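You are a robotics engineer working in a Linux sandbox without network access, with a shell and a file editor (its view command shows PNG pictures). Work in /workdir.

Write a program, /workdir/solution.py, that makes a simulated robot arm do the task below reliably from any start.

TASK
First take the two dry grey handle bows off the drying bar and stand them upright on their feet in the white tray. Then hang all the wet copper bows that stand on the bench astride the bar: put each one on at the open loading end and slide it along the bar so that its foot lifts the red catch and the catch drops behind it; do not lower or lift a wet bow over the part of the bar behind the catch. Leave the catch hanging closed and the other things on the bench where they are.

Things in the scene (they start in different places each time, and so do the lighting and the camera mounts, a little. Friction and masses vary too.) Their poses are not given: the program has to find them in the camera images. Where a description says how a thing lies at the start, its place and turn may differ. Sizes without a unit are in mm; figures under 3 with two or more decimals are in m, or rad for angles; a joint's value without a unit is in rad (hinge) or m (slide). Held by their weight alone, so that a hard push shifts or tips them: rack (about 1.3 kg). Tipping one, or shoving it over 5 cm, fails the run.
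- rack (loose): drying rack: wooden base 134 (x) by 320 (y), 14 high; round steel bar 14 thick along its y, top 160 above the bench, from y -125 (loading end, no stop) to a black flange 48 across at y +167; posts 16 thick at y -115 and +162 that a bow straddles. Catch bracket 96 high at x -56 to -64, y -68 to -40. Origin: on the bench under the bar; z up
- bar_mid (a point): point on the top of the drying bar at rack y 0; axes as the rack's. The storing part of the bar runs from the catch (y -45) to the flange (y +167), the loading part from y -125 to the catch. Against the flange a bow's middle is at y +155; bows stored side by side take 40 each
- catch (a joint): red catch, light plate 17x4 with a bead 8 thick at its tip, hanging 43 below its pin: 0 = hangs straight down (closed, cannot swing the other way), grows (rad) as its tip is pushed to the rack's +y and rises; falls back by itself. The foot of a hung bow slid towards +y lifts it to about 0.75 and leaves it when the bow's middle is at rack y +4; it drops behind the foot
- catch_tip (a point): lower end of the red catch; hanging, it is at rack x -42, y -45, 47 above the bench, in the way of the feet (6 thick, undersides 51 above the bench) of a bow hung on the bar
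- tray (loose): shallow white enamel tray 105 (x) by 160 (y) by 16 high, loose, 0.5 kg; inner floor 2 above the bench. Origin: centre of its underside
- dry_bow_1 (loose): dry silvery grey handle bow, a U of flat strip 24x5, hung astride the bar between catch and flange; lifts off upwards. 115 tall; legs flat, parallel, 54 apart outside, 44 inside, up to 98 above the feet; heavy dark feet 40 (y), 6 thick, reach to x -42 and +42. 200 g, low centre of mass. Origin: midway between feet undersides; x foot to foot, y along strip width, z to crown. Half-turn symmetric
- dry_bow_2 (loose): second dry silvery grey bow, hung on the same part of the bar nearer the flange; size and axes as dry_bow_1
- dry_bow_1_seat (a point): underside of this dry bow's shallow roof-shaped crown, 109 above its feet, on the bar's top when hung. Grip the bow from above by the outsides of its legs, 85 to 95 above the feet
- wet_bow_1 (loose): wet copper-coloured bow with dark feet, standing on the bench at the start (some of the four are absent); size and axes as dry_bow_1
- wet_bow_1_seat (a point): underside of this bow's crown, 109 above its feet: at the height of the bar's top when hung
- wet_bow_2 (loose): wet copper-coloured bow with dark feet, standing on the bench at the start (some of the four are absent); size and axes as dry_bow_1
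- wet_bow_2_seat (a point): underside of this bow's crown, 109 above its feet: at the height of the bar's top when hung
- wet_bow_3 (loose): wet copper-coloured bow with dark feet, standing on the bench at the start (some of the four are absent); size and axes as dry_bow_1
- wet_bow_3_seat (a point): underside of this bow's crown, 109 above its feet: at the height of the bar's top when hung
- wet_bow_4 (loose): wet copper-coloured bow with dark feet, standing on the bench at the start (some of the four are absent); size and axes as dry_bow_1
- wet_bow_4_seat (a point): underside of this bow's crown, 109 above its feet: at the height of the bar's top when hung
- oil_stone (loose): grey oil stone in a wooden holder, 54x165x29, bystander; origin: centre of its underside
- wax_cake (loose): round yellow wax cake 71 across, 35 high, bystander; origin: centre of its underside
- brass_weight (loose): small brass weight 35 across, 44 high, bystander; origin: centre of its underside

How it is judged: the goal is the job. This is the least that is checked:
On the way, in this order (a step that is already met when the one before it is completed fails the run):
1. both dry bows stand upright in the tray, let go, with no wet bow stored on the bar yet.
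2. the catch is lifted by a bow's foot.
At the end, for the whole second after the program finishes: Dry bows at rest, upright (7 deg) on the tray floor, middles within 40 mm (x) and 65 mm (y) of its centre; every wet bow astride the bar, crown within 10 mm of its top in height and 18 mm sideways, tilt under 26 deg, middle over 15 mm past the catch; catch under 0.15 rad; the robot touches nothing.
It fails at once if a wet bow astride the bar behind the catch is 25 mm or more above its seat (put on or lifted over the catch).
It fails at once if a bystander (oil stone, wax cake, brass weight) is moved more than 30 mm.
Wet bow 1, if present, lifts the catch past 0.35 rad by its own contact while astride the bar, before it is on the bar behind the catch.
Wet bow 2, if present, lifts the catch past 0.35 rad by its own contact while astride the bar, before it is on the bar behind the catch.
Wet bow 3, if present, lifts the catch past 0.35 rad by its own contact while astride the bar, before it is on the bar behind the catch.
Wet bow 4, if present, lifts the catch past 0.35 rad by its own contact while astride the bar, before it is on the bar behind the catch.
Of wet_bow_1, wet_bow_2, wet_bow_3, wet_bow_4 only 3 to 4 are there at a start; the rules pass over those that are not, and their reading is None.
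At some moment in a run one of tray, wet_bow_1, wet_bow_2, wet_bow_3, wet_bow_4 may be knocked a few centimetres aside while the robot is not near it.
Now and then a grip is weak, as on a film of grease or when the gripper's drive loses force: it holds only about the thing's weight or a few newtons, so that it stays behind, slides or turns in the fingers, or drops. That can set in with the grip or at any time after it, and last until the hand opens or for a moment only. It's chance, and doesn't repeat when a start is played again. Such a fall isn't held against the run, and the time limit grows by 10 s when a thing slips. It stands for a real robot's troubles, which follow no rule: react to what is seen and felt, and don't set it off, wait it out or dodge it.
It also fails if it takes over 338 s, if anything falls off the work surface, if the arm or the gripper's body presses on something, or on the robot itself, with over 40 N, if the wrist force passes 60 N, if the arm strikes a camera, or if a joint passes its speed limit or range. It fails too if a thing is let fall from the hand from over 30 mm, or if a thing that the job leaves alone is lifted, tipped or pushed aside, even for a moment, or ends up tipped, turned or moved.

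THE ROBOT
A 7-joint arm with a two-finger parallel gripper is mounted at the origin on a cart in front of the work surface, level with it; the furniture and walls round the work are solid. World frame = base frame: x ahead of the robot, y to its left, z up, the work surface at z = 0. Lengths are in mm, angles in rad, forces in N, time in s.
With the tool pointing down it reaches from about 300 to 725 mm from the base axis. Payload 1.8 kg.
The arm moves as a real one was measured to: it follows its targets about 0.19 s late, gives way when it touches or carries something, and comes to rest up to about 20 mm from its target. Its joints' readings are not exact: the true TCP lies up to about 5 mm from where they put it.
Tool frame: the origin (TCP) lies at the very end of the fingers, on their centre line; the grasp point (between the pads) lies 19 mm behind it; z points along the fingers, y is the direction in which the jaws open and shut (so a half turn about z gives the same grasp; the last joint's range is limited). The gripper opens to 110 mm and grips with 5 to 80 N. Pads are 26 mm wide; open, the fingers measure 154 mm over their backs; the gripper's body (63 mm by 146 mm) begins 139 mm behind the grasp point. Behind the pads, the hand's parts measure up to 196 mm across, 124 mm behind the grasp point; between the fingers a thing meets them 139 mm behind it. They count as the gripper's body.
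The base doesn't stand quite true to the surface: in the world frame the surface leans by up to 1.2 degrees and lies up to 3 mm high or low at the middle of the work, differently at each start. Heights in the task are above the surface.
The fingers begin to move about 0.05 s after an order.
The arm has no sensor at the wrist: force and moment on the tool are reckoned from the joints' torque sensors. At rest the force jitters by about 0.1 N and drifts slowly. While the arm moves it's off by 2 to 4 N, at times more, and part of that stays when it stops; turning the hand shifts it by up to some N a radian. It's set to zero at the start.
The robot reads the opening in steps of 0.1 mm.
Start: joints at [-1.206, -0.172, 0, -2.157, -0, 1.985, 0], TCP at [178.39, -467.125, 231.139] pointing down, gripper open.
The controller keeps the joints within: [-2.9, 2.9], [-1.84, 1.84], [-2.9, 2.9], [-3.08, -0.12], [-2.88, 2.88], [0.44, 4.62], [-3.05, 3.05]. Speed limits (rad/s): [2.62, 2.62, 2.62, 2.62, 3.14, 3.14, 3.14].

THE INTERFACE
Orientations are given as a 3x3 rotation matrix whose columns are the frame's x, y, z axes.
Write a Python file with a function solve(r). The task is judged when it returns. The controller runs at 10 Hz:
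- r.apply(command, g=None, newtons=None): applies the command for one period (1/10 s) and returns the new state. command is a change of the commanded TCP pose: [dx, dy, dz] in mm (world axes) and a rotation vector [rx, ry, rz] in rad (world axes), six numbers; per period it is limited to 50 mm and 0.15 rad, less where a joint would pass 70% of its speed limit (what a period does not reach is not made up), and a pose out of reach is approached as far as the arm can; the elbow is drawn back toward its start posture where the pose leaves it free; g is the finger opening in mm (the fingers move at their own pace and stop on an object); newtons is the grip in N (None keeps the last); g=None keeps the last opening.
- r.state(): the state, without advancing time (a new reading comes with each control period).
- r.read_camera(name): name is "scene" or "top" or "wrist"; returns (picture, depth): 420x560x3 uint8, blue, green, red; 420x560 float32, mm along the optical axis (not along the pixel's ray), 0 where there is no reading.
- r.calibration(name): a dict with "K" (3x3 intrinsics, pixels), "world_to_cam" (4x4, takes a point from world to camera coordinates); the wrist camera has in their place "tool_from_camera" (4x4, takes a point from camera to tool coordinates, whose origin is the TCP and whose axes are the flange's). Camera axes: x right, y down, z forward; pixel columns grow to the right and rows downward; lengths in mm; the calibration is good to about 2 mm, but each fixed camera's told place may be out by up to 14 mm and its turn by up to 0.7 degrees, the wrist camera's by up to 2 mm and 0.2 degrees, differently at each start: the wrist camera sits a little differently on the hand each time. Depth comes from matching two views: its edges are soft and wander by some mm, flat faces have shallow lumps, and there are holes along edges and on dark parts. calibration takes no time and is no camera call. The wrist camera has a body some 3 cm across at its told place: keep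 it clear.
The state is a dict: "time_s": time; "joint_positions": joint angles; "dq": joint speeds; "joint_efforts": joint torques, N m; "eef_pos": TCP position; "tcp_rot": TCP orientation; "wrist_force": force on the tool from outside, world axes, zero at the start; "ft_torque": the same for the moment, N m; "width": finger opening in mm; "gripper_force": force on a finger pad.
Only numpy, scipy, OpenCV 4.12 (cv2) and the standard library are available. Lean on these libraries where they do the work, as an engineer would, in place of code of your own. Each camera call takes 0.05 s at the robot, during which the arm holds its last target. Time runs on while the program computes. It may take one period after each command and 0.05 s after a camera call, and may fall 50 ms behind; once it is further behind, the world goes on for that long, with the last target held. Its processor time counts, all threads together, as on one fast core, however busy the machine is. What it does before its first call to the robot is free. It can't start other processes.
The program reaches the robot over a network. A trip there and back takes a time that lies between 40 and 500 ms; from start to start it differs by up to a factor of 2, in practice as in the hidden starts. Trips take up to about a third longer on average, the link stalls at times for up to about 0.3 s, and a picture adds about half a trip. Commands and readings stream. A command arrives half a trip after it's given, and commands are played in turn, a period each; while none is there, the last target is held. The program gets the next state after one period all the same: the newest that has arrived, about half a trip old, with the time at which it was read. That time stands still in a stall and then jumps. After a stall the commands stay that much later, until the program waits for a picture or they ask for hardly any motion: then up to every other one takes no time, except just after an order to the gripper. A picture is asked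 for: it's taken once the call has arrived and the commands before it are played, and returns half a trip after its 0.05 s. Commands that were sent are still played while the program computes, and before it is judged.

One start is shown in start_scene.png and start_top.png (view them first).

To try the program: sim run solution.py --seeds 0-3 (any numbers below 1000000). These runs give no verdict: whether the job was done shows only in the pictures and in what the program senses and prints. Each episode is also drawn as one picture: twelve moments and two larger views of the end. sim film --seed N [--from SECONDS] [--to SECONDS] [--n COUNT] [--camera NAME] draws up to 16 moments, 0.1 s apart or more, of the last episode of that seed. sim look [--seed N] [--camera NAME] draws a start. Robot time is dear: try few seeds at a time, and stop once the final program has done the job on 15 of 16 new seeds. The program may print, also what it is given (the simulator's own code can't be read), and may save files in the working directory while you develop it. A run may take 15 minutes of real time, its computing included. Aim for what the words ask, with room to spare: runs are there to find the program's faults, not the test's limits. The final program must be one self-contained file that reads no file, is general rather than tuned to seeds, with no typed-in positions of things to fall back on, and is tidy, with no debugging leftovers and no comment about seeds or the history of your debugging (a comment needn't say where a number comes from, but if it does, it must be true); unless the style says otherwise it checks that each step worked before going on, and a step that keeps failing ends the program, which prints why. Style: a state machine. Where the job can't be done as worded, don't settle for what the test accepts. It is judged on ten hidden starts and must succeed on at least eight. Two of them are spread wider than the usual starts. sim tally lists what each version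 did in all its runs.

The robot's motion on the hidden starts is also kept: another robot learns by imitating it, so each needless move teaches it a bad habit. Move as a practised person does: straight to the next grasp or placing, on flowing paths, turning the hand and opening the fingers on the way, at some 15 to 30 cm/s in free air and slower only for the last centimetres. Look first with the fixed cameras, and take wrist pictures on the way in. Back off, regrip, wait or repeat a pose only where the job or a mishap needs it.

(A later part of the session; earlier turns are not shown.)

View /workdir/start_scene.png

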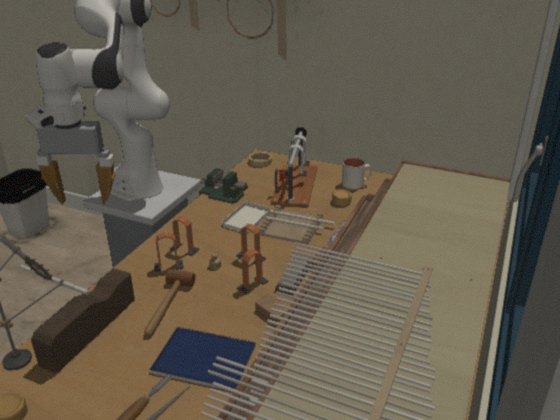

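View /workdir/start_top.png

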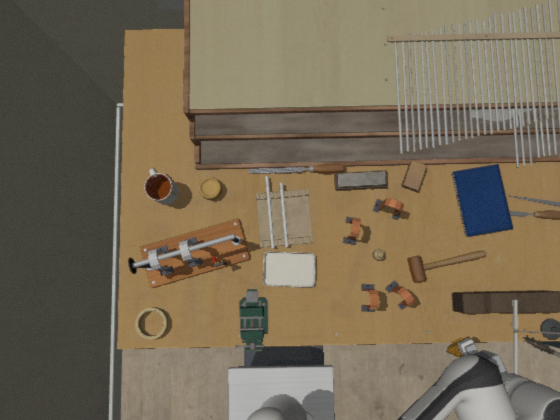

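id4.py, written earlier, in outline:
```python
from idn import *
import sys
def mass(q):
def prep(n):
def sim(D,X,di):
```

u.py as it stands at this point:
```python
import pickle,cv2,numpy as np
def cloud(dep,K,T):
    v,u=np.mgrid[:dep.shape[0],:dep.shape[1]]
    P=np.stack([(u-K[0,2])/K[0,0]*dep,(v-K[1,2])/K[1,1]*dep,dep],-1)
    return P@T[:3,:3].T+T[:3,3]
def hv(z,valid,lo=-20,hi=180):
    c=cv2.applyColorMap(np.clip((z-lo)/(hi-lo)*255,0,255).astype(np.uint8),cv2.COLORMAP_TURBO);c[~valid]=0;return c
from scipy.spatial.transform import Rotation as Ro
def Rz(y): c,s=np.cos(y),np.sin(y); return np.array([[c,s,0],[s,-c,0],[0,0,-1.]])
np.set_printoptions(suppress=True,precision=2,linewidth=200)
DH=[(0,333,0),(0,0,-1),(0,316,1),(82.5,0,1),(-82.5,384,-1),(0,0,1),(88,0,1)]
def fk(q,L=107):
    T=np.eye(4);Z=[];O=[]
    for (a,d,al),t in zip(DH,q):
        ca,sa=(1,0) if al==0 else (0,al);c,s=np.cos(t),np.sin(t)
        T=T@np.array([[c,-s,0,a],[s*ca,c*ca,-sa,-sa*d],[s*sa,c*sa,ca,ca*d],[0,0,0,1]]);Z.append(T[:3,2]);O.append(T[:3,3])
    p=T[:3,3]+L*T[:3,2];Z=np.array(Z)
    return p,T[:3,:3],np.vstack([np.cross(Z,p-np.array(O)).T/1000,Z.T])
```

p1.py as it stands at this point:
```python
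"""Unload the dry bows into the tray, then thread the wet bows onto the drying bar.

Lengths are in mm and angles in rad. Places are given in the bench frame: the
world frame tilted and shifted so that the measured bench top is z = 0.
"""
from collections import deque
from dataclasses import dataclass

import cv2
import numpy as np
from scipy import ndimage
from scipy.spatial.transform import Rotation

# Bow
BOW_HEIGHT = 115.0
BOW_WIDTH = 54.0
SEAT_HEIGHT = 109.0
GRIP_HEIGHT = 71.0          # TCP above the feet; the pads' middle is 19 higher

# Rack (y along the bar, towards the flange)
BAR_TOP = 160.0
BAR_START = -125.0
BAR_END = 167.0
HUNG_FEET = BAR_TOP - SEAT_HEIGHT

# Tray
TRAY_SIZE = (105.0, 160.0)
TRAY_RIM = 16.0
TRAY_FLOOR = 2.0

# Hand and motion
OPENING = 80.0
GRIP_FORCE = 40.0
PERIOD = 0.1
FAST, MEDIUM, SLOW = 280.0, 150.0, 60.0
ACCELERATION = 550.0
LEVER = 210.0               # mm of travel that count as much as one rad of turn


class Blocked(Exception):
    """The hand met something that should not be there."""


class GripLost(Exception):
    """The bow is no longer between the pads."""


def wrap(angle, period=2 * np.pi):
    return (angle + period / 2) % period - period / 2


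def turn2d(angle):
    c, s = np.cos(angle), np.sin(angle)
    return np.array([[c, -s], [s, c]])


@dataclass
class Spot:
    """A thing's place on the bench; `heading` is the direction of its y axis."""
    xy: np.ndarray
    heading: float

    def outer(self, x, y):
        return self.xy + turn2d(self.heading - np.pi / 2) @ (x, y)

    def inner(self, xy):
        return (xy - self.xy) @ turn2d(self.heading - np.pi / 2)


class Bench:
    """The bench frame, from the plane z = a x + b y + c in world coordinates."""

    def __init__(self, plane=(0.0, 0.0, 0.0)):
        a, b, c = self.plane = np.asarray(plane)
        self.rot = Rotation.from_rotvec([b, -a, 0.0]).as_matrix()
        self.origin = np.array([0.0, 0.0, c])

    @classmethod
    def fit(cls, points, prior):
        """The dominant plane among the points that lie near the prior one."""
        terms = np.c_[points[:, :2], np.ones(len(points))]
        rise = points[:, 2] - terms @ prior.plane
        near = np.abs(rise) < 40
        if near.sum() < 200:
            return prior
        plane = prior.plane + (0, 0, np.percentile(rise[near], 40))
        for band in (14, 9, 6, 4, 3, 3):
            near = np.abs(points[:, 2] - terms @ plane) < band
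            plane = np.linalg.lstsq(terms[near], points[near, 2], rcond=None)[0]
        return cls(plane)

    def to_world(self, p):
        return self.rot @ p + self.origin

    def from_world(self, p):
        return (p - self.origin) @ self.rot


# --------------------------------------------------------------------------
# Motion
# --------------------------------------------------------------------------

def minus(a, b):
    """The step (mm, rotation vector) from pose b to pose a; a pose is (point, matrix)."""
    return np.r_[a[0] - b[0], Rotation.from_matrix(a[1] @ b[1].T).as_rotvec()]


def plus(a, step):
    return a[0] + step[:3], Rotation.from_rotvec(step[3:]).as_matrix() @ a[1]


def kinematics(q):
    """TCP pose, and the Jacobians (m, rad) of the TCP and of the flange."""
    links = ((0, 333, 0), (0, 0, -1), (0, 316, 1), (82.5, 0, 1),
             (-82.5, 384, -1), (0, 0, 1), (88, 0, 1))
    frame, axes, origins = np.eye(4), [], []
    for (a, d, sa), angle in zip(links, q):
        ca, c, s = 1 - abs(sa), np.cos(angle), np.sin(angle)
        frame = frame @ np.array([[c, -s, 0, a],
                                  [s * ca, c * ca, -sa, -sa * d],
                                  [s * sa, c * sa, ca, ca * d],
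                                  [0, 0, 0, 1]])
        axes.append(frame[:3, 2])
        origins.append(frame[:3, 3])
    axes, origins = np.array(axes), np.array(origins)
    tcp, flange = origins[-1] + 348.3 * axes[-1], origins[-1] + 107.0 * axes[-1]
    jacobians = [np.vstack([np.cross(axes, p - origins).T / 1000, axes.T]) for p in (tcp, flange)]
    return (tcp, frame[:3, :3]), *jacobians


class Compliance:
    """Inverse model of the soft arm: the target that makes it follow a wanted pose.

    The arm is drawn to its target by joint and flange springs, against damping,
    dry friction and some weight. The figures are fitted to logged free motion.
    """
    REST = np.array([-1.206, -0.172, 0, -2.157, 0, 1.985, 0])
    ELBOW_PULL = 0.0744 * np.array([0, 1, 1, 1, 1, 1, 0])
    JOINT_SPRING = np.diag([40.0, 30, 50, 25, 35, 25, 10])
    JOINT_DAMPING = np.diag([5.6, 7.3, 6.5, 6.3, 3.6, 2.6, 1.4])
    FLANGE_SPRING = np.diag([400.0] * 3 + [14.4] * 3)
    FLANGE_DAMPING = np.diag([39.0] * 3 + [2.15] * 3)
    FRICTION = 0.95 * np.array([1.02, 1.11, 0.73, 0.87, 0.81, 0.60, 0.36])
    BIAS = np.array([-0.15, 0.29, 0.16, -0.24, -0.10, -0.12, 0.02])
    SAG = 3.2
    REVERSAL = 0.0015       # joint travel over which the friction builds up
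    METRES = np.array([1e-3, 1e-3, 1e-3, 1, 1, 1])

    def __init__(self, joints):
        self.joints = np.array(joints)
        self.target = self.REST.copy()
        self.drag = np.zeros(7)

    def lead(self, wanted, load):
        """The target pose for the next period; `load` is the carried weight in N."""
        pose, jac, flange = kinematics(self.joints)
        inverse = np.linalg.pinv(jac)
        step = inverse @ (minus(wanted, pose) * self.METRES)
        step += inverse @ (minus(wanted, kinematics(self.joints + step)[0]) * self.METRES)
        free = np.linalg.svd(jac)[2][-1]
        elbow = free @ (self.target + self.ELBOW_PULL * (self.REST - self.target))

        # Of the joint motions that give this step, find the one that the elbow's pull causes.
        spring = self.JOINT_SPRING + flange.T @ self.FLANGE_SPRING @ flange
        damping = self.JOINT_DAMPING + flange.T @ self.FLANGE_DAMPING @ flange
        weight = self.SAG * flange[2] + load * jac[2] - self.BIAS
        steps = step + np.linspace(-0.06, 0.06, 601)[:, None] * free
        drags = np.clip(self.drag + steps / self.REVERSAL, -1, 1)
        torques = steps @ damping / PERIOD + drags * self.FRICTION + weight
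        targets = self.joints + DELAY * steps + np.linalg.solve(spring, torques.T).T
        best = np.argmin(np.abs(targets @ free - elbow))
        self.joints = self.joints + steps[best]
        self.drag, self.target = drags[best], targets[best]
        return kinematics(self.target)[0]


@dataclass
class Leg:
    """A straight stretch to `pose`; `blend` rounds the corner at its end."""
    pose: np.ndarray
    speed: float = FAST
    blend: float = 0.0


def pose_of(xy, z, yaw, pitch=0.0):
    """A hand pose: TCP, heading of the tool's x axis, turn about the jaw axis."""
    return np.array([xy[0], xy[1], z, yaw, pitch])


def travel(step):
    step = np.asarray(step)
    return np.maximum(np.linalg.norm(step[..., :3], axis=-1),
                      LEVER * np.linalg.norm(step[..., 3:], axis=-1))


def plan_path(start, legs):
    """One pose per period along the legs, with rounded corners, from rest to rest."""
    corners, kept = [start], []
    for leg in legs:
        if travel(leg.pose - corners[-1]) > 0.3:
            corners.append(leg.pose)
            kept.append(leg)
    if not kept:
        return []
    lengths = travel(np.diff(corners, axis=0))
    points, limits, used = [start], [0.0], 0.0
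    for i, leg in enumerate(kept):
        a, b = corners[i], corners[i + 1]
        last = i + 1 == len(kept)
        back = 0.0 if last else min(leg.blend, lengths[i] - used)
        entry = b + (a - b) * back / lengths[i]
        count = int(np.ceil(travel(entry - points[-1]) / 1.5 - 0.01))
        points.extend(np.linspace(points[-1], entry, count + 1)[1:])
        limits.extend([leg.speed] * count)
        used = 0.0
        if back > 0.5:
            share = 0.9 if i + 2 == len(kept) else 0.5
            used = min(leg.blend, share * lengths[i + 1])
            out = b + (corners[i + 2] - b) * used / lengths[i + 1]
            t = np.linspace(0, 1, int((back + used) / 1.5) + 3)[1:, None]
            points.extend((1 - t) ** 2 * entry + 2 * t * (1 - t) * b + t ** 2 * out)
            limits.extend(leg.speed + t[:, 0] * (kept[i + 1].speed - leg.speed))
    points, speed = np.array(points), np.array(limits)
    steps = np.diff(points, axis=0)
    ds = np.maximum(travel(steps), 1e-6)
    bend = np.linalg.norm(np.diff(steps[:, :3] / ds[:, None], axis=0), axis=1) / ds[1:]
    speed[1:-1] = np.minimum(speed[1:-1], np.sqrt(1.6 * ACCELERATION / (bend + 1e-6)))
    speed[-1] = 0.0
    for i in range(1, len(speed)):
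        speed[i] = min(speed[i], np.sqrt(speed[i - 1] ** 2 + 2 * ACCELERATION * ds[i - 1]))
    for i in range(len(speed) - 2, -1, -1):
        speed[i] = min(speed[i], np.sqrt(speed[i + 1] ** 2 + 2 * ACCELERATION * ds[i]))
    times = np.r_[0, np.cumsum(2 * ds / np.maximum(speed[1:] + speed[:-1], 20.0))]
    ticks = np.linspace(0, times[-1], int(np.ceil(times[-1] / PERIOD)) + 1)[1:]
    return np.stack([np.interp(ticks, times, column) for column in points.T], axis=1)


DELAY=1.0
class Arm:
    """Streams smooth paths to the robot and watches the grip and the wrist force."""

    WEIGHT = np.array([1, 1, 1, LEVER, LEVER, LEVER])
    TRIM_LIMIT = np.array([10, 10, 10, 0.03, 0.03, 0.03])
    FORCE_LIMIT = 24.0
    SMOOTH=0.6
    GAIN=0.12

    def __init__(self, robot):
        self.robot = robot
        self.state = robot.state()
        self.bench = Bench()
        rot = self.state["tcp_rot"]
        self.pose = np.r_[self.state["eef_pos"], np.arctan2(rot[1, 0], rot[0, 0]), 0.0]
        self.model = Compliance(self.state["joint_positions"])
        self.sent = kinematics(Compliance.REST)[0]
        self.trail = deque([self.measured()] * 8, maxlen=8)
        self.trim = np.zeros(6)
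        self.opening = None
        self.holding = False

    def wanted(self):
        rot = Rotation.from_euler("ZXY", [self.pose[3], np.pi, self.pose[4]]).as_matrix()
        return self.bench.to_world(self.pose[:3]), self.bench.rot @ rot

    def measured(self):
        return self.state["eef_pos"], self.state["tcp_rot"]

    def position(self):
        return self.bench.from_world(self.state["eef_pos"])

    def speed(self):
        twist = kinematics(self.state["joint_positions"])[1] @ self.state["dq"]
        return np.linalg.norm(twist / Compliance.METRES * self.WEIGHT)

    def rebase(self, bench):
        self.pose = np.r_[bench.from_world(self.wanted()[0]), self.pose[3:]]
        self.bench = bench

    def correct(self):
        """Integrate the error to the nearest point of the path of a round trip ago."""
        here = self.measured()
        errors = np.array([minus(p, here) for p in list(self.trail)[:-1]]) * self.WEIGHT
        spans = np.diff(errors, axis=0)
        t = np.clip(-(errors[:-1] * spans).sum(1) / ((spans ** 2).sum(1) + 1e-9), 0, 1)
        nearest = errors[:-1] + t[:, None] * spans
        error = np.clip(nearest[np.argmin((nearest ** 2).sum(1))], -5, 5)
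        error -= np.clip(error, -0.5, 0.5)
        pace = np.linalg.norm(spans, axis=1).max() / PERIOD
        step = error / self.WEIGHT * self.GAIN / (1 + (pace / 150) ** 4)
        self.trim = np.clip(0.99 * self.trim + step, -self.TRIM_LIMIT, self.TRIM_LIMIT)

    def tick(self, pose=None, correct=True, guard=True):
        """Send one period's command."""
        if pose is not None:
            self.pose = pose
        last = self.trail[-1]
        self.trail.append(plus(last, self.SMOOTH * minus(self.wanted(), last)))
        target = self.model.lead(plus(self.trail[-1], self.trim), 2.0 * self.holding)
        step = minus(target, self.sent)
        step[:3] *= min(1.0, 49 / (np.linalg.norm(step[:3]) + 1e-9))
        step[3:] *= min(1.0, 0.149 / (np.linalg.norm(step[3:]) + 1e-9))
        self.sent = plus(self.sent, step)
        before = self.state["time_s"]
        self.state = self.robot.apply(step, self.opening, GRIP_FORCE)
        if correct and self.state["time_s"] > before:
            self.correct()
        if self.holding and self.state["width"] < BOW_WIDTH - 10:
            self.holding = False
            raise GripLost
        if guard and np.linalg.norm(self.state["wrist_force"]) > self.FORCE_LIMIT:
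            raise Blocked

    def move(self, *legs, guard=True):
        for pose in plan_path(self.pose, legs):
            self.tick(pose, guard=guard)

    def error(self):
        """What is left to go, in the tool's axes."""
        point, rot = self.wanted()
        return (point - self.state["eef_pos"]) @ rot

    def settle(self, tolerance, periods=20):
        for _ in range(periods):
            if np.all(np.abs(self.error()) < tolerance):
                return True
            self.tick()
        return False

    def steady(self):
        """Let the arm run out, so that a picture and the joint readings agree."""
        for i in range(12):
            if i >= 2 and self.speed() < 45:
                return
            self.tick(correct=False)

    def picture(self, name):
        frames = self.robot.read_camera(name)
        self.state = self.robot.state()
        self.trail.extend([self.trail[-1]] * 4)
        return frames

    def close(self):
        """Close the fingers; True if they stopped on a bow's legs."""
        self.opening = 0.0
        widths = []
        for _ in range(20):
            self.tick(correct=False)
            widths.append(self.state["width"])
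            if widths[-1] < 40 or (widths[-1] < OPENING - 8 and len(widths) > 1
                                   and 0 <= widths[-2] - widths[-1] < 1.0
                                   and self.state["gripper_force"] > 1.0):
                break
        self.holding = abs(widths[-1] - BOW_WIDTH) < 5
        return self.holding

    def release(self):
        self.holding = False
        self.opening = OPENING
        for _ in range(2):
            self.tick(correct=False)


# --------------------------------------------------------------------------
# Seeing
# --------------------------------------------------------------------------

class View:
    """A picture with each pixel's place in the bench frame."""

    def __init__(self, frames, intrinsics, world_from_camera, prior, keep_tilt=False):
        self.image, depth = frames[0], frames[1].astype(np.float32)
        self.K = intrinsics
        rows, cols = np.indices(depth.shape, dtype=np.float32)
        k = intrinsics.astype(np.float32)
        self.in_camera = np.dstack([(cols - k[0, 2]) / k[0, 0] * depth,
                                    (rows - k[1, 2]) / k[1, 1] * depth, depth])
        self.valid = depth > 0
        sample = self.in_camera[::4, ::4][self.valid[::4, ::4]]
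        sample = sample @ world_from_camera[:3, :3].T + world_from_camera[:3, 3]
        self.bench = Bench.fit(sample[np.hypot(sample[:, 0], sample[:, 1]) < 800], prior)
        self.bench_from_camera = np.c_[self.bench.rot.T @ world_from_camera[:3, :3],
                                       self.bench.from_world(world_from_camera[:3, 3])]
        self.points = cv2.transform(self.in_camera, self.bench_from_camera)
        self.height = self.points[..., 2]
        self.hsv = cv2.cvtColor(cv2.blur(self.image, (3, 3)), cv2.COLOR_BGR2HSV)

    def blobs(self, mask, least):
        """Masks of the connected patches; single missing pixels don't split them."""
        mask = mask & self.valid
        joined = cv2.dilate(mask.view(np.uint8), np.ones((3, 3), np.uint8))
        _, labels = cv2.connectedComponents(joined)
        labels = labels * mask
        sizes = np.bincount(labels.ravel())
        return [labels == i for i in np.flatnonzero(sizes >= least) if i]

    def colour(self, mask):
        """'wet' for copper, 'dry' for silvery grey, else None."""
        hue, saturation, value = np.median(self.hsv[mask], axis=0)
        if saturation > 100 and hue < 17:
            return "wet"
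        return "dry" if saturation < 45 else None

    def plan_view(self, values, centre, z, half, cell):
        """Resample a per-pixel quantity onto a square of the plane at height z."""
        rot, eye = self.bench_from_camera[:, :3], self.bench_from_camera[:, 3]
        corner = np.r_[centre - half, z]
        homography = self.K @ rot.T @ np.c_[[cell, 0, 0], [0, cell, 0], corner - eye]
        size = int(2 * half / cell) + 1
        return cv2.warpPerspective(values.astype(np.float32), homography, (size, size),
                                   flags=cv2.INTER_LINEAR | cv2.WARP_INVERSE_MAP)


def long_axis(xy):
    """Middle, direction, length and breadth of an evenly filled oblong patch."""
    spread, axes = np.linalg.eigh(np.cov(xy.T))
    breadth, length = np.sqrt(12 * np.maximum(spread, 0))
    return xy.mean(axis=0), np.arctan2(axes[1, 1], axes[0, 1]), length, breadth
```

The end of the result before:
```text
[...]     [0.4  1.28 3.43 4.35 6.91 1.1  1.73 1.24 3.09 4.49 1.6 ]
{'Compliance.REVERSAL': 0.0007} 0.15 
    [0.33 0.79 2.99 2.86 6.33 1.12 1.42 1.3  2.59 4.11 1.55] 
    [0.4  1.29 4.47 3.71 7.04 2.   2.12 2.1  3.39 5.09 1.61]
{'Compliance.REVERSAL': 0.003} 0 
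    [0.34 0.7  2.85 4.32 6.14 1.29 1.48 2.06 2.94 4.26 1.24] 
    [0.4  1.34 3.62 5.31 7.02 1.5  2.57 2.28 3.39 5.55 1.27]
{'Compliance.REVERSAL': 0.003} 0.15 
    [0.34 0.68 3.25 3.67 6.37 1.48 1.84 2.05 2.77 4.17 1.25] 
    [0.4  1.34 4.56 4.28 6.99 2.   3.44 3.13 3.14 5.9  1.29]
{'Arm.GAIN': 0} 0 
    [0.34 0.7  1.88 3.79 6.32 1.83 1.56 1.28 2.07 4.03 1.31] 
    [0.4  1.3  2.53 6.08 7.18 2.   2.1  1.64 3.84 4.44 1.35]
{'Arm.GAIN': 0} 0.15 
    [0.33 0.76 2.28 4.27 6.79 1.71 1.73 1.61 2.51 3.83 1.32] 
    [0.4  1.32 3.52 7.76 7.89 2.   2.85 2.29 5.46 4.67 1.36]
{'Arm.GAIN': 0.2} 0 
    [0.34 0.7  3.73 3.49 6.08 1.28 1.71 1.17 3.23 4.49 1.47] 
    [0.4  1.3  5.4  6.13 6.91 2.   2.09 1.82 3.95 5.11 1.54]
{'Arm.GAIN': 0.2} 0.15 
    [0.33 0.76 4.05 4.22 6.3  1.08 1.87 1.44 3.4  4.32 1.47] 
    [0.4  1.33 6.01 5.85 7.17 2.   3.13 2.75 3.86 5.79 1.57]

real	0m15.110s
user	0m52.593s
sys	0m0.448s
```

```bash
cd /workdir; python3 - <<'E'
from id4 import *
D=load('r89831');A=[];B=[]
for q in D['M'][::10]:
    J=fk(q,107)[2];A.append(np.stack([np.diag(np.eye(7)[j]).ravel() for j in range(7)]+[(J[:3].T@J[:3]).ravel(),(J[3:].T@J[3:]).ravel()],1));B.append((mass(q)*1.04+.07*np.eye(7)).ravel())
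A=np.vstack(A);B=np.concatenate(B);x=np.linalg.lstsq(A,B,rcond=None)[0];print(x,(B-A@x).std(),B.std())
s=open('p1.py').read()
s=s.replace('''    FRICTION = 0.95''','''    JOINT_INERTIA = np.diag([0.15, 0.7, 0.15, 0.2, 0.07, 0.07, 0.07])
    FLANGE_INERTIA = np.diag([6.0] * 3 + [0.03] * 3)
    MS=1
    FRICTION = 0.95''')
s=s.replace('''        weight = self.SAG''','''        inertia = self.MS*(self.JOINT_INERTIA + flange.T @ self.FLANGE_INERTIA @ flange)
        weight = self.SAG''')
s=s.replace("torques = steps @ damping / PERIOD + drags * self.FRICTION + weight","torques = ((steps - self.step) @ inertia / PERIOD ** 2 + steps @ damping / PERIOD\n                   + drags * self.FRICTION + weight)")
s=s.replace("self.drag, self.target = drags[best], targets[best]","self.step, self.drag, self.target = steps[best], drags[best], targets[best]")
s=s.replace("        self.drag = np.zeros(7)\n","        self.step = np.zeros(7)\n        self.drag = np.zeros(7)\n").replace("DELAY=1.0","DELAY=.5").replace("REVERSAL = 0.0015","REVERSAL = 0.001")
open('p1.py','w').write(s)
E
OMP_NUM_THREADS=1 python3 plant.py "[{},{'Arm.SMOOTH':.5},{'Compliance.MS':.6},{'Compliance.MS':.6,'m.DELAY':.2},{'Arm.GAIN':0},{'Arm.GAIN':.07}]"
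```

```text
[ 0.13  0.8   0.09 -0.02  0.1   0.06  0.08  5.16  0.  ] 0.03643424922008305 0.6621197968859553
steady drift descent final low settle lift slideX slideZ over jerk
{} 0 
    [ 0.4   0.54  0.88  0.32 -0.14  0.5   1.49  0.46  0.63 -0.39  1.43] 
    [ 0.4   0.65  1.22  0.5   0.09  0.5   1.61  0.61  0.96 -0.29  1.48]
{} 0.15 
    [ 0.4   0.53  1.16  0.88  0.21  0.48  1.7   1.01  0.94 -0.51  1.44] 
    [0.4  0.67 1.5  1.67 1.25 0.6  2.63 1.76 1.23 0.4  1.48]
{'Arm.SMOOTH': 0.5} 0 
    [ 0.42  0.69  0.92  0.26 -0.1   0.62  1.39  0.48  0.95 -0.35  1.35] 
    [ 0.5   0.91  1.61  0.4   0.07  0.7   1.51  0.69  1.28 -0.26  1.41]
{'Arm.SMOOTH': 0.5} 0.15 
    [ 0.42  0.69  1.17  0.87  0.25  0.58  1.61  1.01  1.11 -0.34  1.35] 
    [0.5  0.97 1.73 1.62 1.21 0.7  2.52 1.7  1.57 0.42 1.42]
{'Compliance.MS': 0.6} 0 
    [ 0.4   0.2   0.52  0.48  0.45  0.4   0.75  0.48  0.31 -0.41  1.41] 
    [0.4  0.29 0.95 0.89 0.86 0.4  0.82 0.53 0.47 0.29 1.46]
{'Compliance.MS': 0.6} 0.15 
    [ 0.4   0.2   1.02  0.99  0.77  0.4   1.06  0.99  0.71 -0.31  1.42] 
    [0.4  0.31 1.69 1.81 1.75 0.4  1.78 1.58 1.21 0.3  1.47]
{'Compliance.MS': 0.6, 'm.DELAY': 0.2} 0 
    [ 0.41  0.24  0.62  0.26  0.19  0.5   1.21  0.51  0.22 -0.35  1.34] 
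    [ 0.5   0.35  1.31  0.56  0.55  0.5   1.31  0.65  0.37 -0.12  1.38]
{'Compliance.MS': 0.6, 'm.DELAY': 0.2} 0.15 
    [ 0.41  0.24  0.95  0.87  0.51  0.46  1.41  1.03  0.72 -0.36  1.34] 
    [0.5  0.36 1.66 1.57 1.37 0.5  2.25 1.61 1.13 0.28 1.38]
{'Arm.GAIN': 0} 0 
    [ 0.4   0.54  0.83  0.33 -0.11  0.5   1.46  0.44  0.6  -0.37  1.43] 
    [ 0.4   0.65  1.19  0.5   0.19  0.5   1.61  0.66  0.94 -0.27  1.47]
{'Arm.GAIN': 0} 0.15 
    [ 0.4   0.53  1.15  1.22  0.38  0.48  1.5   1.2   1.25 -0.5   1.44] 
    [0.4  0.67 1.77 2.   1.45 0.6  2.61 1.7  1.57 0.45 1.47]
{'Arm.GAIN': 0.07} 0 
    [ 0.4   0.54  0.85  0.32 -0.13  0.5   1.47  0.45  0.62 -0.38  1.43] 
    [ 0.4   0.65  1.2   0.49  0.13  0.5   1.59  0.63  0.95 -0.28  1.47]
{'Arm.GAIN': 0.07} 0.15 
    [ 0.4   0.53  1.14  0.97  0.24  0.48  1.63  1.02  1.   -0.51  1.44] 
    [0.4  0.67 1.47 1.8  1.32 0.6  2.57 1.73 1.23 0.41 1.48]
```

```bash
cd /workdir; python3 - <<'E'
s=open('p1.py').read()
s=s.replace('''    JOINT_INERTIA = np.diag([0.15, 0.7, 0.15, 0.2, 0.07, 0.07, 0.07])
    FLANGE_INERTIA = np.diag([6.0] * 3 + [0.03] * 3)
    MS=1
''','''    JOINT_INERTIA = np.diag([0.09, 0.45, 0.08, 0.05, 0.05, 0.04, 0.04])
    FLANGE_INERTIA = np.diag([3.4] * 3 + [0.01] * 3)
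''').replace("self.MS*(self.JOINT_INERTIA + flange.T @ self.FLANGE_INERTIA @ flange)","self.JOINT_INERTIA + flange.T @ self.FLANGE_INERTIA @ flange")
s=s.replace("DELAY=.5\n","").replace("DELAY * steps","steps / 2").replace("    SMOOTH=0.6\n    GAIN=0.12\n","    SMOOTH = 0.6            # share of the remaining way that is asked for in a period\n    GAIN = 0.12\n")
a=s.index('    @classmethod\n    def fit');b=s.index('    def to_world')
s=s[:a]+'''    def refit(self, points, bands):
        """The dominant plane near this one, fitted in ever narrower bands."""
        terms = np.c_[points[:, :2], np.ones(len(points))]
        counts, edges = np.histogram(points[:, 2] - terms @ self.plane, 40, (-40, 40))
        if counts.sum() < 500:
            return self
        plane = self.plane + (0, 0, edges[np.argmax(np.convolve(counts, (1, 1, 1), "same"))] + 1)
        for band in bands:
            near = np.abs(points[:, 2] - terms @ plane) < band
            plane = np.linalg.lstsq(terms[near], points[near, 2], rcond=None)[0]
        return Bench(plane)

'''+s[b:]
s=s[:s.index('class View:')]
open('p1.py','w').write(s)
E
cat > p2.py <<'E'
class View:
    """A picture with each pixel's place in the bench frame."""

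    def __init__(self, frames, intrinsics, world_from_camera, bench, bands):
        image, depth = frames[0], frames[1].astype(np.float32)
        self.K = intrinsics
        rows, cols = np.indices(depth.shape, dtype=np.float32)
        k = intrinsics.astype(np.float32)
        self.in_camera = np.dstack([(cols - k[0, 2]) / k[0, 0] * depth,
                                    (rows - k[1, 2]) / k[1, 1] * depth, depth])
        self.valid = depth > 0
        rot, eye = world_from_camera[:3, :3], world_from_camera[:3, 3]
        sample = self.in_camera[::5, ::5][self.valid[::5, ::5]] @ rot.T + eye
        self.bench = bench.refit(sample[in_reach(sample)], bands) if bands else bench
        self.bench_from_camera = np.c_[self.bench.rot.T @ rot, self.bench.from_world(eye)]
        self.points = cv2.transform(self.in_camera, self.bench_from_camera)
        self.height = self.points[..., 2]
        self.hsv = cv2.cvtColor(cv2.blur(image, (3, 3)), cv2.COLOR_BGR2HSV)
        self.hand = np.zeros_like(self.valid)

    def between(self, low, high):
        return self.valid & ~self.hand & (self.height > low) & (self.height < high)

    def blobs(self, mask, least):
        """Pixel indices of the connected patches; missing pixels don't split them."""
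        _, labels = cv2.connectedComponents(grown(mask, 1).view(np.uint8))
        groups = ndimage.value_indices(labels * mask, ignore_value=0)
        return [pixels for pixels in groups.values() if len(pixels[0]) >= least]

    def kind(self, pixels):
        """'wet' for copper, 'dry' for silvery grey, else None."""
        hue, saturation, _ = np.median(self.hsv[pixels], axis=0)
        if saturation > 105 and hue < 17:
            return "wet"
        return "dry" if saturation < 45 else None

    def red(self):
        hue, saturation = self.hsv[..., 0], self.hsv[..., 1]
        return ((hue < 7) | (hue > 172)) & (saturation > 150)

    def plan(self, values, spot, z, half, cell):
        """Resample a per-pixel quantity onto a square round a spot, at height z."""
        rot, eye = self.bench_from_camera[:, :3], self.bench_from_camera[:, 3]
        axes = np.r_[cell * turn2d(spot.heading - np.pi / 2), [[0, 0]]]
        homography = self.K @ rot.T @ np.c_[axes, np.r_[spot.outer(-half, -half), z] - eye]
        size = int(2 * half / cell) + 1
        return cv2.warpPerspective(values, homography, (size, size),
                                   flags=cv2.INTER_LINEAR | cv2.WARP_INVERSE_MAP)


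class WristView(View):
    """A wrist picture, which also knows which pixels show the hand."""

    def __init__(self, frames, calibration, state, bench, bands):
        world_from_tool = np.c_[state["tcp_rot"], state["eef_pos"]]
        mount = calibration["tool_from_camera"]
        super().__init__(frames, calibration["K"], world_from_tool @ mount, bench, bands)
        self.in_tool = cv2.transform(self.in_camera, mount[:3])
        x, y, z = np.moveaxis(self.in_tool, -1, 0)
        fingers = (z < 8) & (np.abs(y) > state["width"] / 2 - 1) & (np.abs(x) < 30)
        self.hand = grown(self.valid & (fingers | (z < -100)), 4)


def grown(mask, pixels):
    kernel = np.ones((2 * pixels + 1,) * 2, np.uint8)
    return cv2.dilate(mask.view(np.uint8), kernel).view(bool)


def in_reach(points):
    radius = np.hypot(points[..., 0], points[..., 1])
    return (points[..., 0] > 200) & (radius > 250) & (radius < 800)


def long_axis(xy):
    """Middle, direction, length and breadth of an evenly filled oblong patch."""
    xy = xy.astype(float)
    spread, axes = np.linalg.eigh(np.cov(xy.T))
    breadth, length = np.sqrt(12 * np.maximum(spread, 0))
    return xy.mean(axis=0), np.arctan2(axes[1, 1], axes[0, 1]), length, breadth


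def middle(values, margin=3):
    return float(np.mean(np.percentile(values, (margin, 100 - margin))))


def find_standing(view, least):
    """The upright bows on the bench, in the tray or on other low things."""
    bows = []
    for pixels in view.blobs(view.between(92, 146) & in_reach(view.points), least):
        points = view.points[pixels]
        top = np.percentile(points[:, 2], 85)
        crown = points[points[:, 2] > top - 12]
        xy, direction, length, breadth = long_axis(crown[:, :2])
        kind = view.kind(pixels)
        if kind and top > 103 and 30 < length < 68 and 12 < breadth < min(36, 0.8 * length):
            bows.append(Bow(kind, Spot(xy, direction + np.pi / 2), top - BOW_HEIGHT + 0.5))
    return bows


def find_rack(view):
    """The rack in an overhead picture: a long, high line with the catch at its -x side."""
    for pixels in view.blobs(view.between(135, 190) & in_reach(view.points), 150):
        xy = view.points[pixels][:, :2]
        centre, direction, _, breadth = long_axis(xy)
        start, end = np.percentile(Spot(centre, direction).inner(xy)[:, 1], (0.5, 99.5))
        if not (250 < end - start < 360 and breadth < 80):
            continue
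        line = Spot(Spot(centre, direction).outer(0, (start + end) / 2), direction)
        back = -(BAR_START + BAR_END + 5) / 2
        choices = [Spot(line.outer(0, back), direction),
                   Spot(line.outer(0, -back), direction + np.pi)]
        raised = view.points[view.between(55, 115)][:, :2]
        red = view.points[view.red() & view.valid][:, :2]

        def signs_of_catch(rack):
            bracket = np.abs(rack.inner(raised) - (-58, -52)) < (12, 24)
            plate = np.abs(rack.inner(red) - CATCH) < (18, 25)
            return bracket.all(axis=1).sum() + 2 * plate.all(axis=1).sum()

        return max(choices, key=signs_of_catch)
    return None


def refine_rack(view, rack):
    """The rack's pose and the height of its bar's top, from the bare parts of the bar."""
    points = view.points[view.between(146, 172)].astype(float)
    for reach in (60, 32):
        x, y = rack.inner(points[:, :2]).T
        near = (np.abs(x) < reach) & (y > BAR_START - 60) & (y < BAR_END + 40)
        cuts = []
        for (index,) in ndimage.value_indices((y[near] // 5).astype(int)).values():
            cut_x, cut_y, cut_z = x[near][index], y[near][index], points[near, 2][index]
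            top = np.percentile(cut_z, 85)
            if len(index) > 20 and 8 < np.ptp(cut_x) < 21 and abs(top - BAR_TOP) < 6:
                cuts.append((cut_x[cut_z > top - 4].mean(), cut_y.mean(), top))
        if len(cuts) < 8:
            return None
        cut_x, cut_y, tops = np.array(cuts).T
        slope, offset = stats.theilslopes(cut_x, cut_y, method="joint")[:2]
        rack = Spot(rack.outer(offset, 0), rack.heading - np.arctan(slope))
    x, y = rack.inner(points[:, :2]).T
    start = np.percentile(y[(np.abs(x) < 6) & (y > BAR_START - 60)], 0.3)
    beyond = rack.inner(view.points[view.between(-15, 60)][::7, :2])
    ground = view.shows(np.r_[rack.outer(0, start - 8), BAR_TOP])
    if ground is not None and ground < 130 and abs(start - BAR_START) < 50:
        rack = Spot(rack.outer(0, start - BAR_START), rack.heading)
    return rack, float(np.median(tops))


def find_hung(view, rack):
    """The bows astride the bar, from the loading end on."""
    mask = view.between(152, 174)
    x, y = rack.inner(view.points[mask][:, :2]).T
    wings = (np.abs(x) > 11) & (np.abs(x) < 20) & (y > BAR_START - 12) & (y < BAR_END - 2)
    edges = np.arange(BAR_START - 12, BAR_END + 2, 2)
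    left, right = (np.histogram(y[wings & side], edges)[0] for side in (x < 0, x > 0))
    runs, _ = ndimage.label(ndimage.uniform_filter1d(np.minimum(left, right) * 1.0, 3) > 4)
    bows = []
    for (run,) in ndimage.find_objects(runs):
        inside = wings & (y > edges[run.start] - 2) & (y < edges[run.stop] + 2)
        kind = view.kind(tuple(index[inside] for index in np.nonzero(mask)))
        if kind and 12 < edges[run.stop] - edges[run.start] < 40:
            spot = Spot(rack.outer(0, middle(y[inside])), rack.heading)
            bows.append(Bow(kind, spot, HUNG_FEET, hung=True))
    return bows


def find_tray(view):
    """The tray in an overhead picture: a low, pale patch of its size."""
    pale = view.between(-14, 24) & in_reach(view.points) & (view.hsv[..., 1] < 45)
    if pale.sum() < 300:
        return None
    pale &= view.hsv[..., 2] > 0.78 * np.percentile(view.hsv[..., 2][pale], 90)
    pale = cv2.morphologyEx(pale.view(np.uint8), cv2.MORPH_CLOSE, np.ones((3, 3), np.uint8))
    pale = cv2.morphologyEx(pale, cv2.MORPH_OPEN, np.ones((7, 7), np.uint8)).view(bool)
    for pixels in view.blobs(pale & view.valid, 500):
        centre, direction, length, breadth = long_axis(view.points[pixels][:, :2])
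        if abs(length - TRAY_SIZE[1]) < 35 and abs(breadth - TRAY_SIZE[0]) < 28:
            return Spot(centre, direction)
    return None


def refine_tray(view, tray):
    """Match the tray's outline to the border of its colourless patch and to its rim."""
    low = ~grown(view.hand | view.between(32, 500), 3)
    pale = np.clip((62 - view.hsv[..., 1].astype(np.float32)) / 25, -1, 1) * low
    rim = np.where(low & view.valid, np.clip(view.height, 0, 9) / 9, 0).astype(np.float32)
    for cell, search, turns in ((3.0, 84, np.linspace(-0.6, 0.6, 13)),
                                (1.0, 7, np.linspace(-0.07, 0.07, 11))):
        half = np.array(TRAY_SIZE) / 2
        grid = np.abs(np.mgrid[-90:90.1:cell, -90:90.1:cell])
        corner = np.dstack([grid[1], grid[0]]) - half + 12
        outside = (np.linalg.norm(np.maximum(corner, 0), axis=2)
                   + np.minimum(corner.max(axis=2), 0) - 12)
        edge = (-outside / 3 * np.exp(-outside ** 2 / 32)).astype(np.float32)
        ridge = (outside + 1.5) ** 2 / (2 + cell) ** 2
        ridge = ((1 - ridge) * np.exp(-ridge / 2)).astype(np.float32)
        best = (-np.inf, None)
        for turn in turns:
            guess = Spot(tray.xy, tray.heading + turn)
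            score = sum(cv2.matchTemplate(view.plan(seen, guess, TRAY_RIM - 2, 90 + search, cell),
                                          shape, cv2.TM_CCORR)
                        for seen, shape in ((pale, edge), (rim, ridge))) * cell ** 2
            _, peak, _, (col, row) = cv2.minMaxLoc(score)
            if peak > best[0]:
                best = peak, Spot(guess.outer(col * cell - search, row * cell - search),
                                  guess.heading)
        tray = best[1]
    view.dbg=best[0]
    return tray if best[0] > 700 else None


@dataclass
class Grasp:
    """Where the held bow's origin lies in the tool frame, and its turn about the jaw axis."""
    feet: np.ndarray
    tilt: float

    def slipped(self):
        return (abs(self.tilt) > 0.1 or abs(self.feet[0]) > 12
                or abs(self.feet[2] - GRIP_HEIGHT) > 7)

    def hand_pose(self, xy, z, yaw):
        """The hand pose that holds the bow upright with its feet at (xy, z)."""
        rot = Rotation.from_euler("ZXY", [yaw, np.pi, -self.tilt])
        tcp = np.r_[xy, z] - rot.apply(self.feet)
        return pose_of(tcp, tcp[2], yaw, -self.tilt)


def measure_grasp(view):
    """How the bow sits between the fingers; None if it isn't there."""
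    x, y, z = view.in_tool[view.valid & (view.in_tool[..., 2] < 125)].astype(float).T
    crown = (np.abs(y) < 9) & (np.abs(x) < 45) & (z > -80) & (z < 10)
    if crown.sum() < 250:
        return None
    crown &= np.abs(z - np.median(z[crown])) < 12
    crown_x = middle(x[crown])
    core = crown & (np.abs(x - crown_x) < 8)
    if core.sum() < 100:
        return None
    slope, crown_z = np.polyfit(x[core] - crown_x, z[core], 1)
    crown_z -= 0.7
    tilt, side = -np.arctan(slope), 0.0
    feet = (np.abs(z - crown_z - 108) < 14) & (np.abs(y) > 18) & (np.abs(y) < 50) & (np.abs(x) < 70)
    view.dbg=(crown_x,crown_z,np.degrees(tilt),feet.sum())
    if min((feet & (y < 0)).sum(), (feet & (y > 0)).sum()) > 60:
        toes = np.percentile(x[feet], 97)
        from_feet = np.arcsin(np.clip((toes - 19 - crown_x) / 109, -1, 1))
        view.dbg+=(np.degrees(from_feet),)
        if abs(from_feet - tilt) < 0.12:
            tilt, side = from_feet, middle(y[feet], 2)
    return Grasp(np.array([crown_x + BOW_HEIGHT * np.sin(tilt), side,
                           crown_z + BOW_HEIGHT * np.cos(tilt)]), tilt)
E
python3 - <<'E'
s=open('/workdir/p1.py').read()
s=s.replace("from scipy import ndimage","from scipy import ndimage, stats").replace("HUNG_FEET =","CATCH = (-42.0, -45.0)\nHUNG_FEET =")
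s=s.replace("class Bench:",'''@dataclass(eq=False)
class Bow:
    kind: str               # 'dry' or 'wet'
    spot: Spot
    feet: float             # height of the feet's undersides
    hung: bool = False


class Bench:''')
open('/workdir/p1.py','w').write(s)
s=open('/workdir/p2.py').read()
s=s.replace("    beyond = rack.inner(view.points[view.between(-15, 60)][::7, :2])\n","")
s=s.replace("    def plan(self",'''    def shows(self, point):
        """The height of what is seen in a point's direction; None if that isn't in view."""
        ray = self.K @ ((point - self.bench_from_camera[:, 3]) @ self.bench_from_camera[:, :3])
        col, row = np.round(ray[:2] / ray[2]).astype(int)
        if min(col, row) < 2:
            return None
        patch = np.s_[row - 2:row + 3, col - 2:col + 3]
        heights = self.height[patch][self.valid[patch] & ~self.hand[patch]]
        return float(np.median(heights)) if len(heights) > 5 else None

    def plan(self''')
open('/workdir/p2.py','w').write(s)
E
cat p1.py p2.py > m.py; cat > tp.py <<'E'
from u import *
from m import *
import time
f=lambda s:None if s is None else (s.xy.round(1),round(np.degrees(s.heading)%360,1))
for k in range(12):
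    d=pickle.load(open(f'data/c{k}.pkl','rb'));c=d['top_cal'];t=time.process_time()
    v=View(d['top'],c['K'],np.linalg.inv(c['world_to_cam']),Bench(),(22,14,9,6,4,4))
    print(k,f(find_rack(v)),f(find_tray(v)),[(b.kind,round(b.feet)) for b in find_standing(v,30)],round(time.process_time()-t,3))
d=pickle.load(open('data/r79367.pkl','rb'));c=d['cal']['top']
v=View(d['pics'][0]['f'],c['K'],np.linalg.inv(c['world_to_cam']),Bench(),(22,14,9,6,4,4));rack=find_rack(v);tray=find_tray(v);b=v.bench
for k,p in enumerate(d['pics']):
    if not k:continue
    t=time.process_time();v=WristView(p['f'],d['cal']['wrist'],p['s'],b,(7,4,3,2.5));b=v.bench;print(k,b.plane*[1000,1000,1],round(time.process_time()-t,3))
    if k in(1,2,6,7,9,10,11):
        r=refine_rack(v,rack);print('  rack',r and (f(r[0]),r[1]));rack=r[0] if r else rack
        print('  ',[(x.kind,rack.inner(x.spot.xy).round(1)) for x in find_hung(v,rack)])
        m=v.red()&v.between(35,110);q=rack.inner(v.points[m][:,:2]);q=q[(abs(q-CATCH)<40).all(1)];print('  red',len(q),len(q) and np.percentile(q,(5,50,95),axis=0).T.ravel())
    if k in (3,4):print('  tray',f(refine_tray(v,tray)),v.dbg)
    if k in (3,6,9):print('  ',measure_grasp(v),np.round(v.dbg,1))
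    print('  ',[(x.kind,f(x.spot),round(x.feet,1)) for x in find_standing(v,200)],round(time.process_time()-t,3))
E
OMP_NUM_THREADS=1 python3 tp.py | sed 's/np.float..//g; s/array//g'
```

```text
0 (([531.2, 304.4]), (103.7)) (([456. , -51.1]), (85.0)) [('wet', -3), ('wet', -1), ('wet', -3)] 0.029
1 (([503., 233.]), (116.8)) (([448.7, -76.8]), (96.8)) [('wet', -5), ('wet', -1), ('wet', -3), ('wet', -3)] 0.023
2 (([509.5, 294.8]), (106.8)) (([447.5, -58.9]), (92.1)) [('wet', -6), ('wet', -4), ('wet', -3)] 0.024
3 (([512.6, 292.8]), (123.7)) (([436.9,  69.2]), (89.0)) [('wet', -3), ('wet', 0), ('wet', -1), ('wet', 2)] 0.023
4 (([520.8, 295.4]), (105.9)) (([433.7,  -1.8]), (87.0)) [('wet', -1), ('wet', -3), ('wet', 0), ('wet', -4)] 0.023
5 (([490.7, 245.4]), (109.4)) (([436.7, -43.7]), (94.7)) [('wet', -2), ('wet', -1), ('wet', 0), ('wet', -2)] 0.023
6 (([521.1, 225.8]), (112.3)) (([439.8, -52.4]), (91.0)) [('wet', -2), ('wet', -1), ('wet', -2), ('wet', 0)] 0.022
7 (([501.3, 251. ]), (112.6)) (([445.8, -75. ]), (93.7)) [('wet', -1), ('wet', -4), ('wet', -3), ('wet', -3)] 0.022
8 (([496.9, 258.4]), (110.5)) (([425.3, -80.7]), (91.7)) [('wet', -2), ('wet', -3), ('wet', -4), ('wet', -3)] 0.022
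9 (([575.6, 278.2]), (119.9)) (([440.9, -56.8]), (94.3)) [('wet', -2), ('wet', -2), ('wet', 1)] 0.022
10 (([524.2, 295.2]), (107.4)) (([444.1,  17.8]), (95.1)) [('wet', -4), ('wet', 0), ('wet', -1), ('wet', -2)] 0.022
11 (([505.4, 287.6]), (106.1)) (([423. , -54.6]), (96.2)) [('wet', -2), ('wet', -3), ('wet', -2), ('wet', -1)] 0.022
1 [ 3.64 14.13 -0.42] 0.006
  rack ((([526.6, 296. ]), (103.6)), 160.4413299560547)
   [('dry', ([-0. , 45.5])), ('dry', ([  0. , 131.8]))]
  red 278 [-50.1  -42.35 -34.97 -59.81 -43.75 -42.09]
   [] 0.028
2 [ 3.58 15.15 -0.13] 0.006
  rack ((([526. , 295.9]), (103.6)), 160.4887451171875)
   [('dry', ([-0. , 45.3])), ('dry', ([  0. , 131.6]))]
  red 748 [-50.71 -42.53 -35.33 -52.42 -44.39 -41.08]
   [] 0.032
3 [ 3.74 10.19  0.59] 0.007
  tray (([454.4, -57. ]), (85.8)) 3757.62646484375
   Grasp(feet=([-3.36,  0.49, 73.19]), tilt=(-0.013810010534108814)) [ -1.8 -41.8  -0.5 951.   -0.8]
   [] 0.07
4 [ 5.03 11.83  0.64] 0.006
  tray (([452.5, -56.8]), (84.2)) 5141.974609375
   [('dry', (([454.9, -67.3]), (264.7)), (1.1))] 0.065
5 [ 6.43 12.3  -0.31] 0.006
   [('wet', (([ 585.9, -213.1]), (187.2)), (-0.6)), ('wet', (([ 587.7, -405.3]), (225.9)), (-0.8))] 0.011
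6 [ 5.06 12.95 -0.66] 0.005
  rack ((([529.7, 296.1]), (103.8)), 160.5486572265625)
   []
  red 228 [-50.07 -41.84 -34.25 -50.27 -46.36 -38.81]
   Grasp(feet=([-0.67,  0.47, 73.55]), tilt=(-0.003989530262337632)) [  -0.2  -41.5    0.3 1060.    -0.2]
   [] 0.023
7 [ 2.45 15.02 -0.05] 0.005
  rack None
   [('wet', ([  0. , 129.2])), ('dry', ([ -0. , 159.9]))]
  red 0 0
   [('dry', (([490.6, 473.6]), (255.5)), (28.1))] 0.017
8 [ 6.87 11.59  0.07] 0.006
   [('wet', (([ 402.3, -301.8]), (172.7)), (-0.6))] 0.012
9 [ 4.65 13.1  -0.3 ] 0.006
  rack ((([528.4, 308.9]), (102.9)), 160.5842628479004)
   []
  red 232 [-50.46 -42.14 -36.1  -50.52 -46.62 -38.68]
   Grasp(feet=([-4.58, -0.03, 72.8 ]), tilt=(-0.01761609252533895)) [ -2.6 -42.2  -0.3 995.   -1. ]
   [] 0.023
10 [ 3.   15.16 -0.19] 0.005
  rack ((([526.8, 308.5]), (104.9)), 160.45609855651855)
   [('wet', ([-0. , 88.4]))]
  red 5 [-38.92 -38.03 -37.88 -10.8   -6.07  -5.76]
   [] 0.031
11 [ 2.45 15.42 -0.38] 0.006
  rack ((([527. , 308.6]), (105.0)), 160.55365791320799)
   [('wet', ([-0. , 88.9]))]
  red 1 [-38.82 -38.82 -38.82  -7.04  -7.04  -7.04]
   [] 0.027
```

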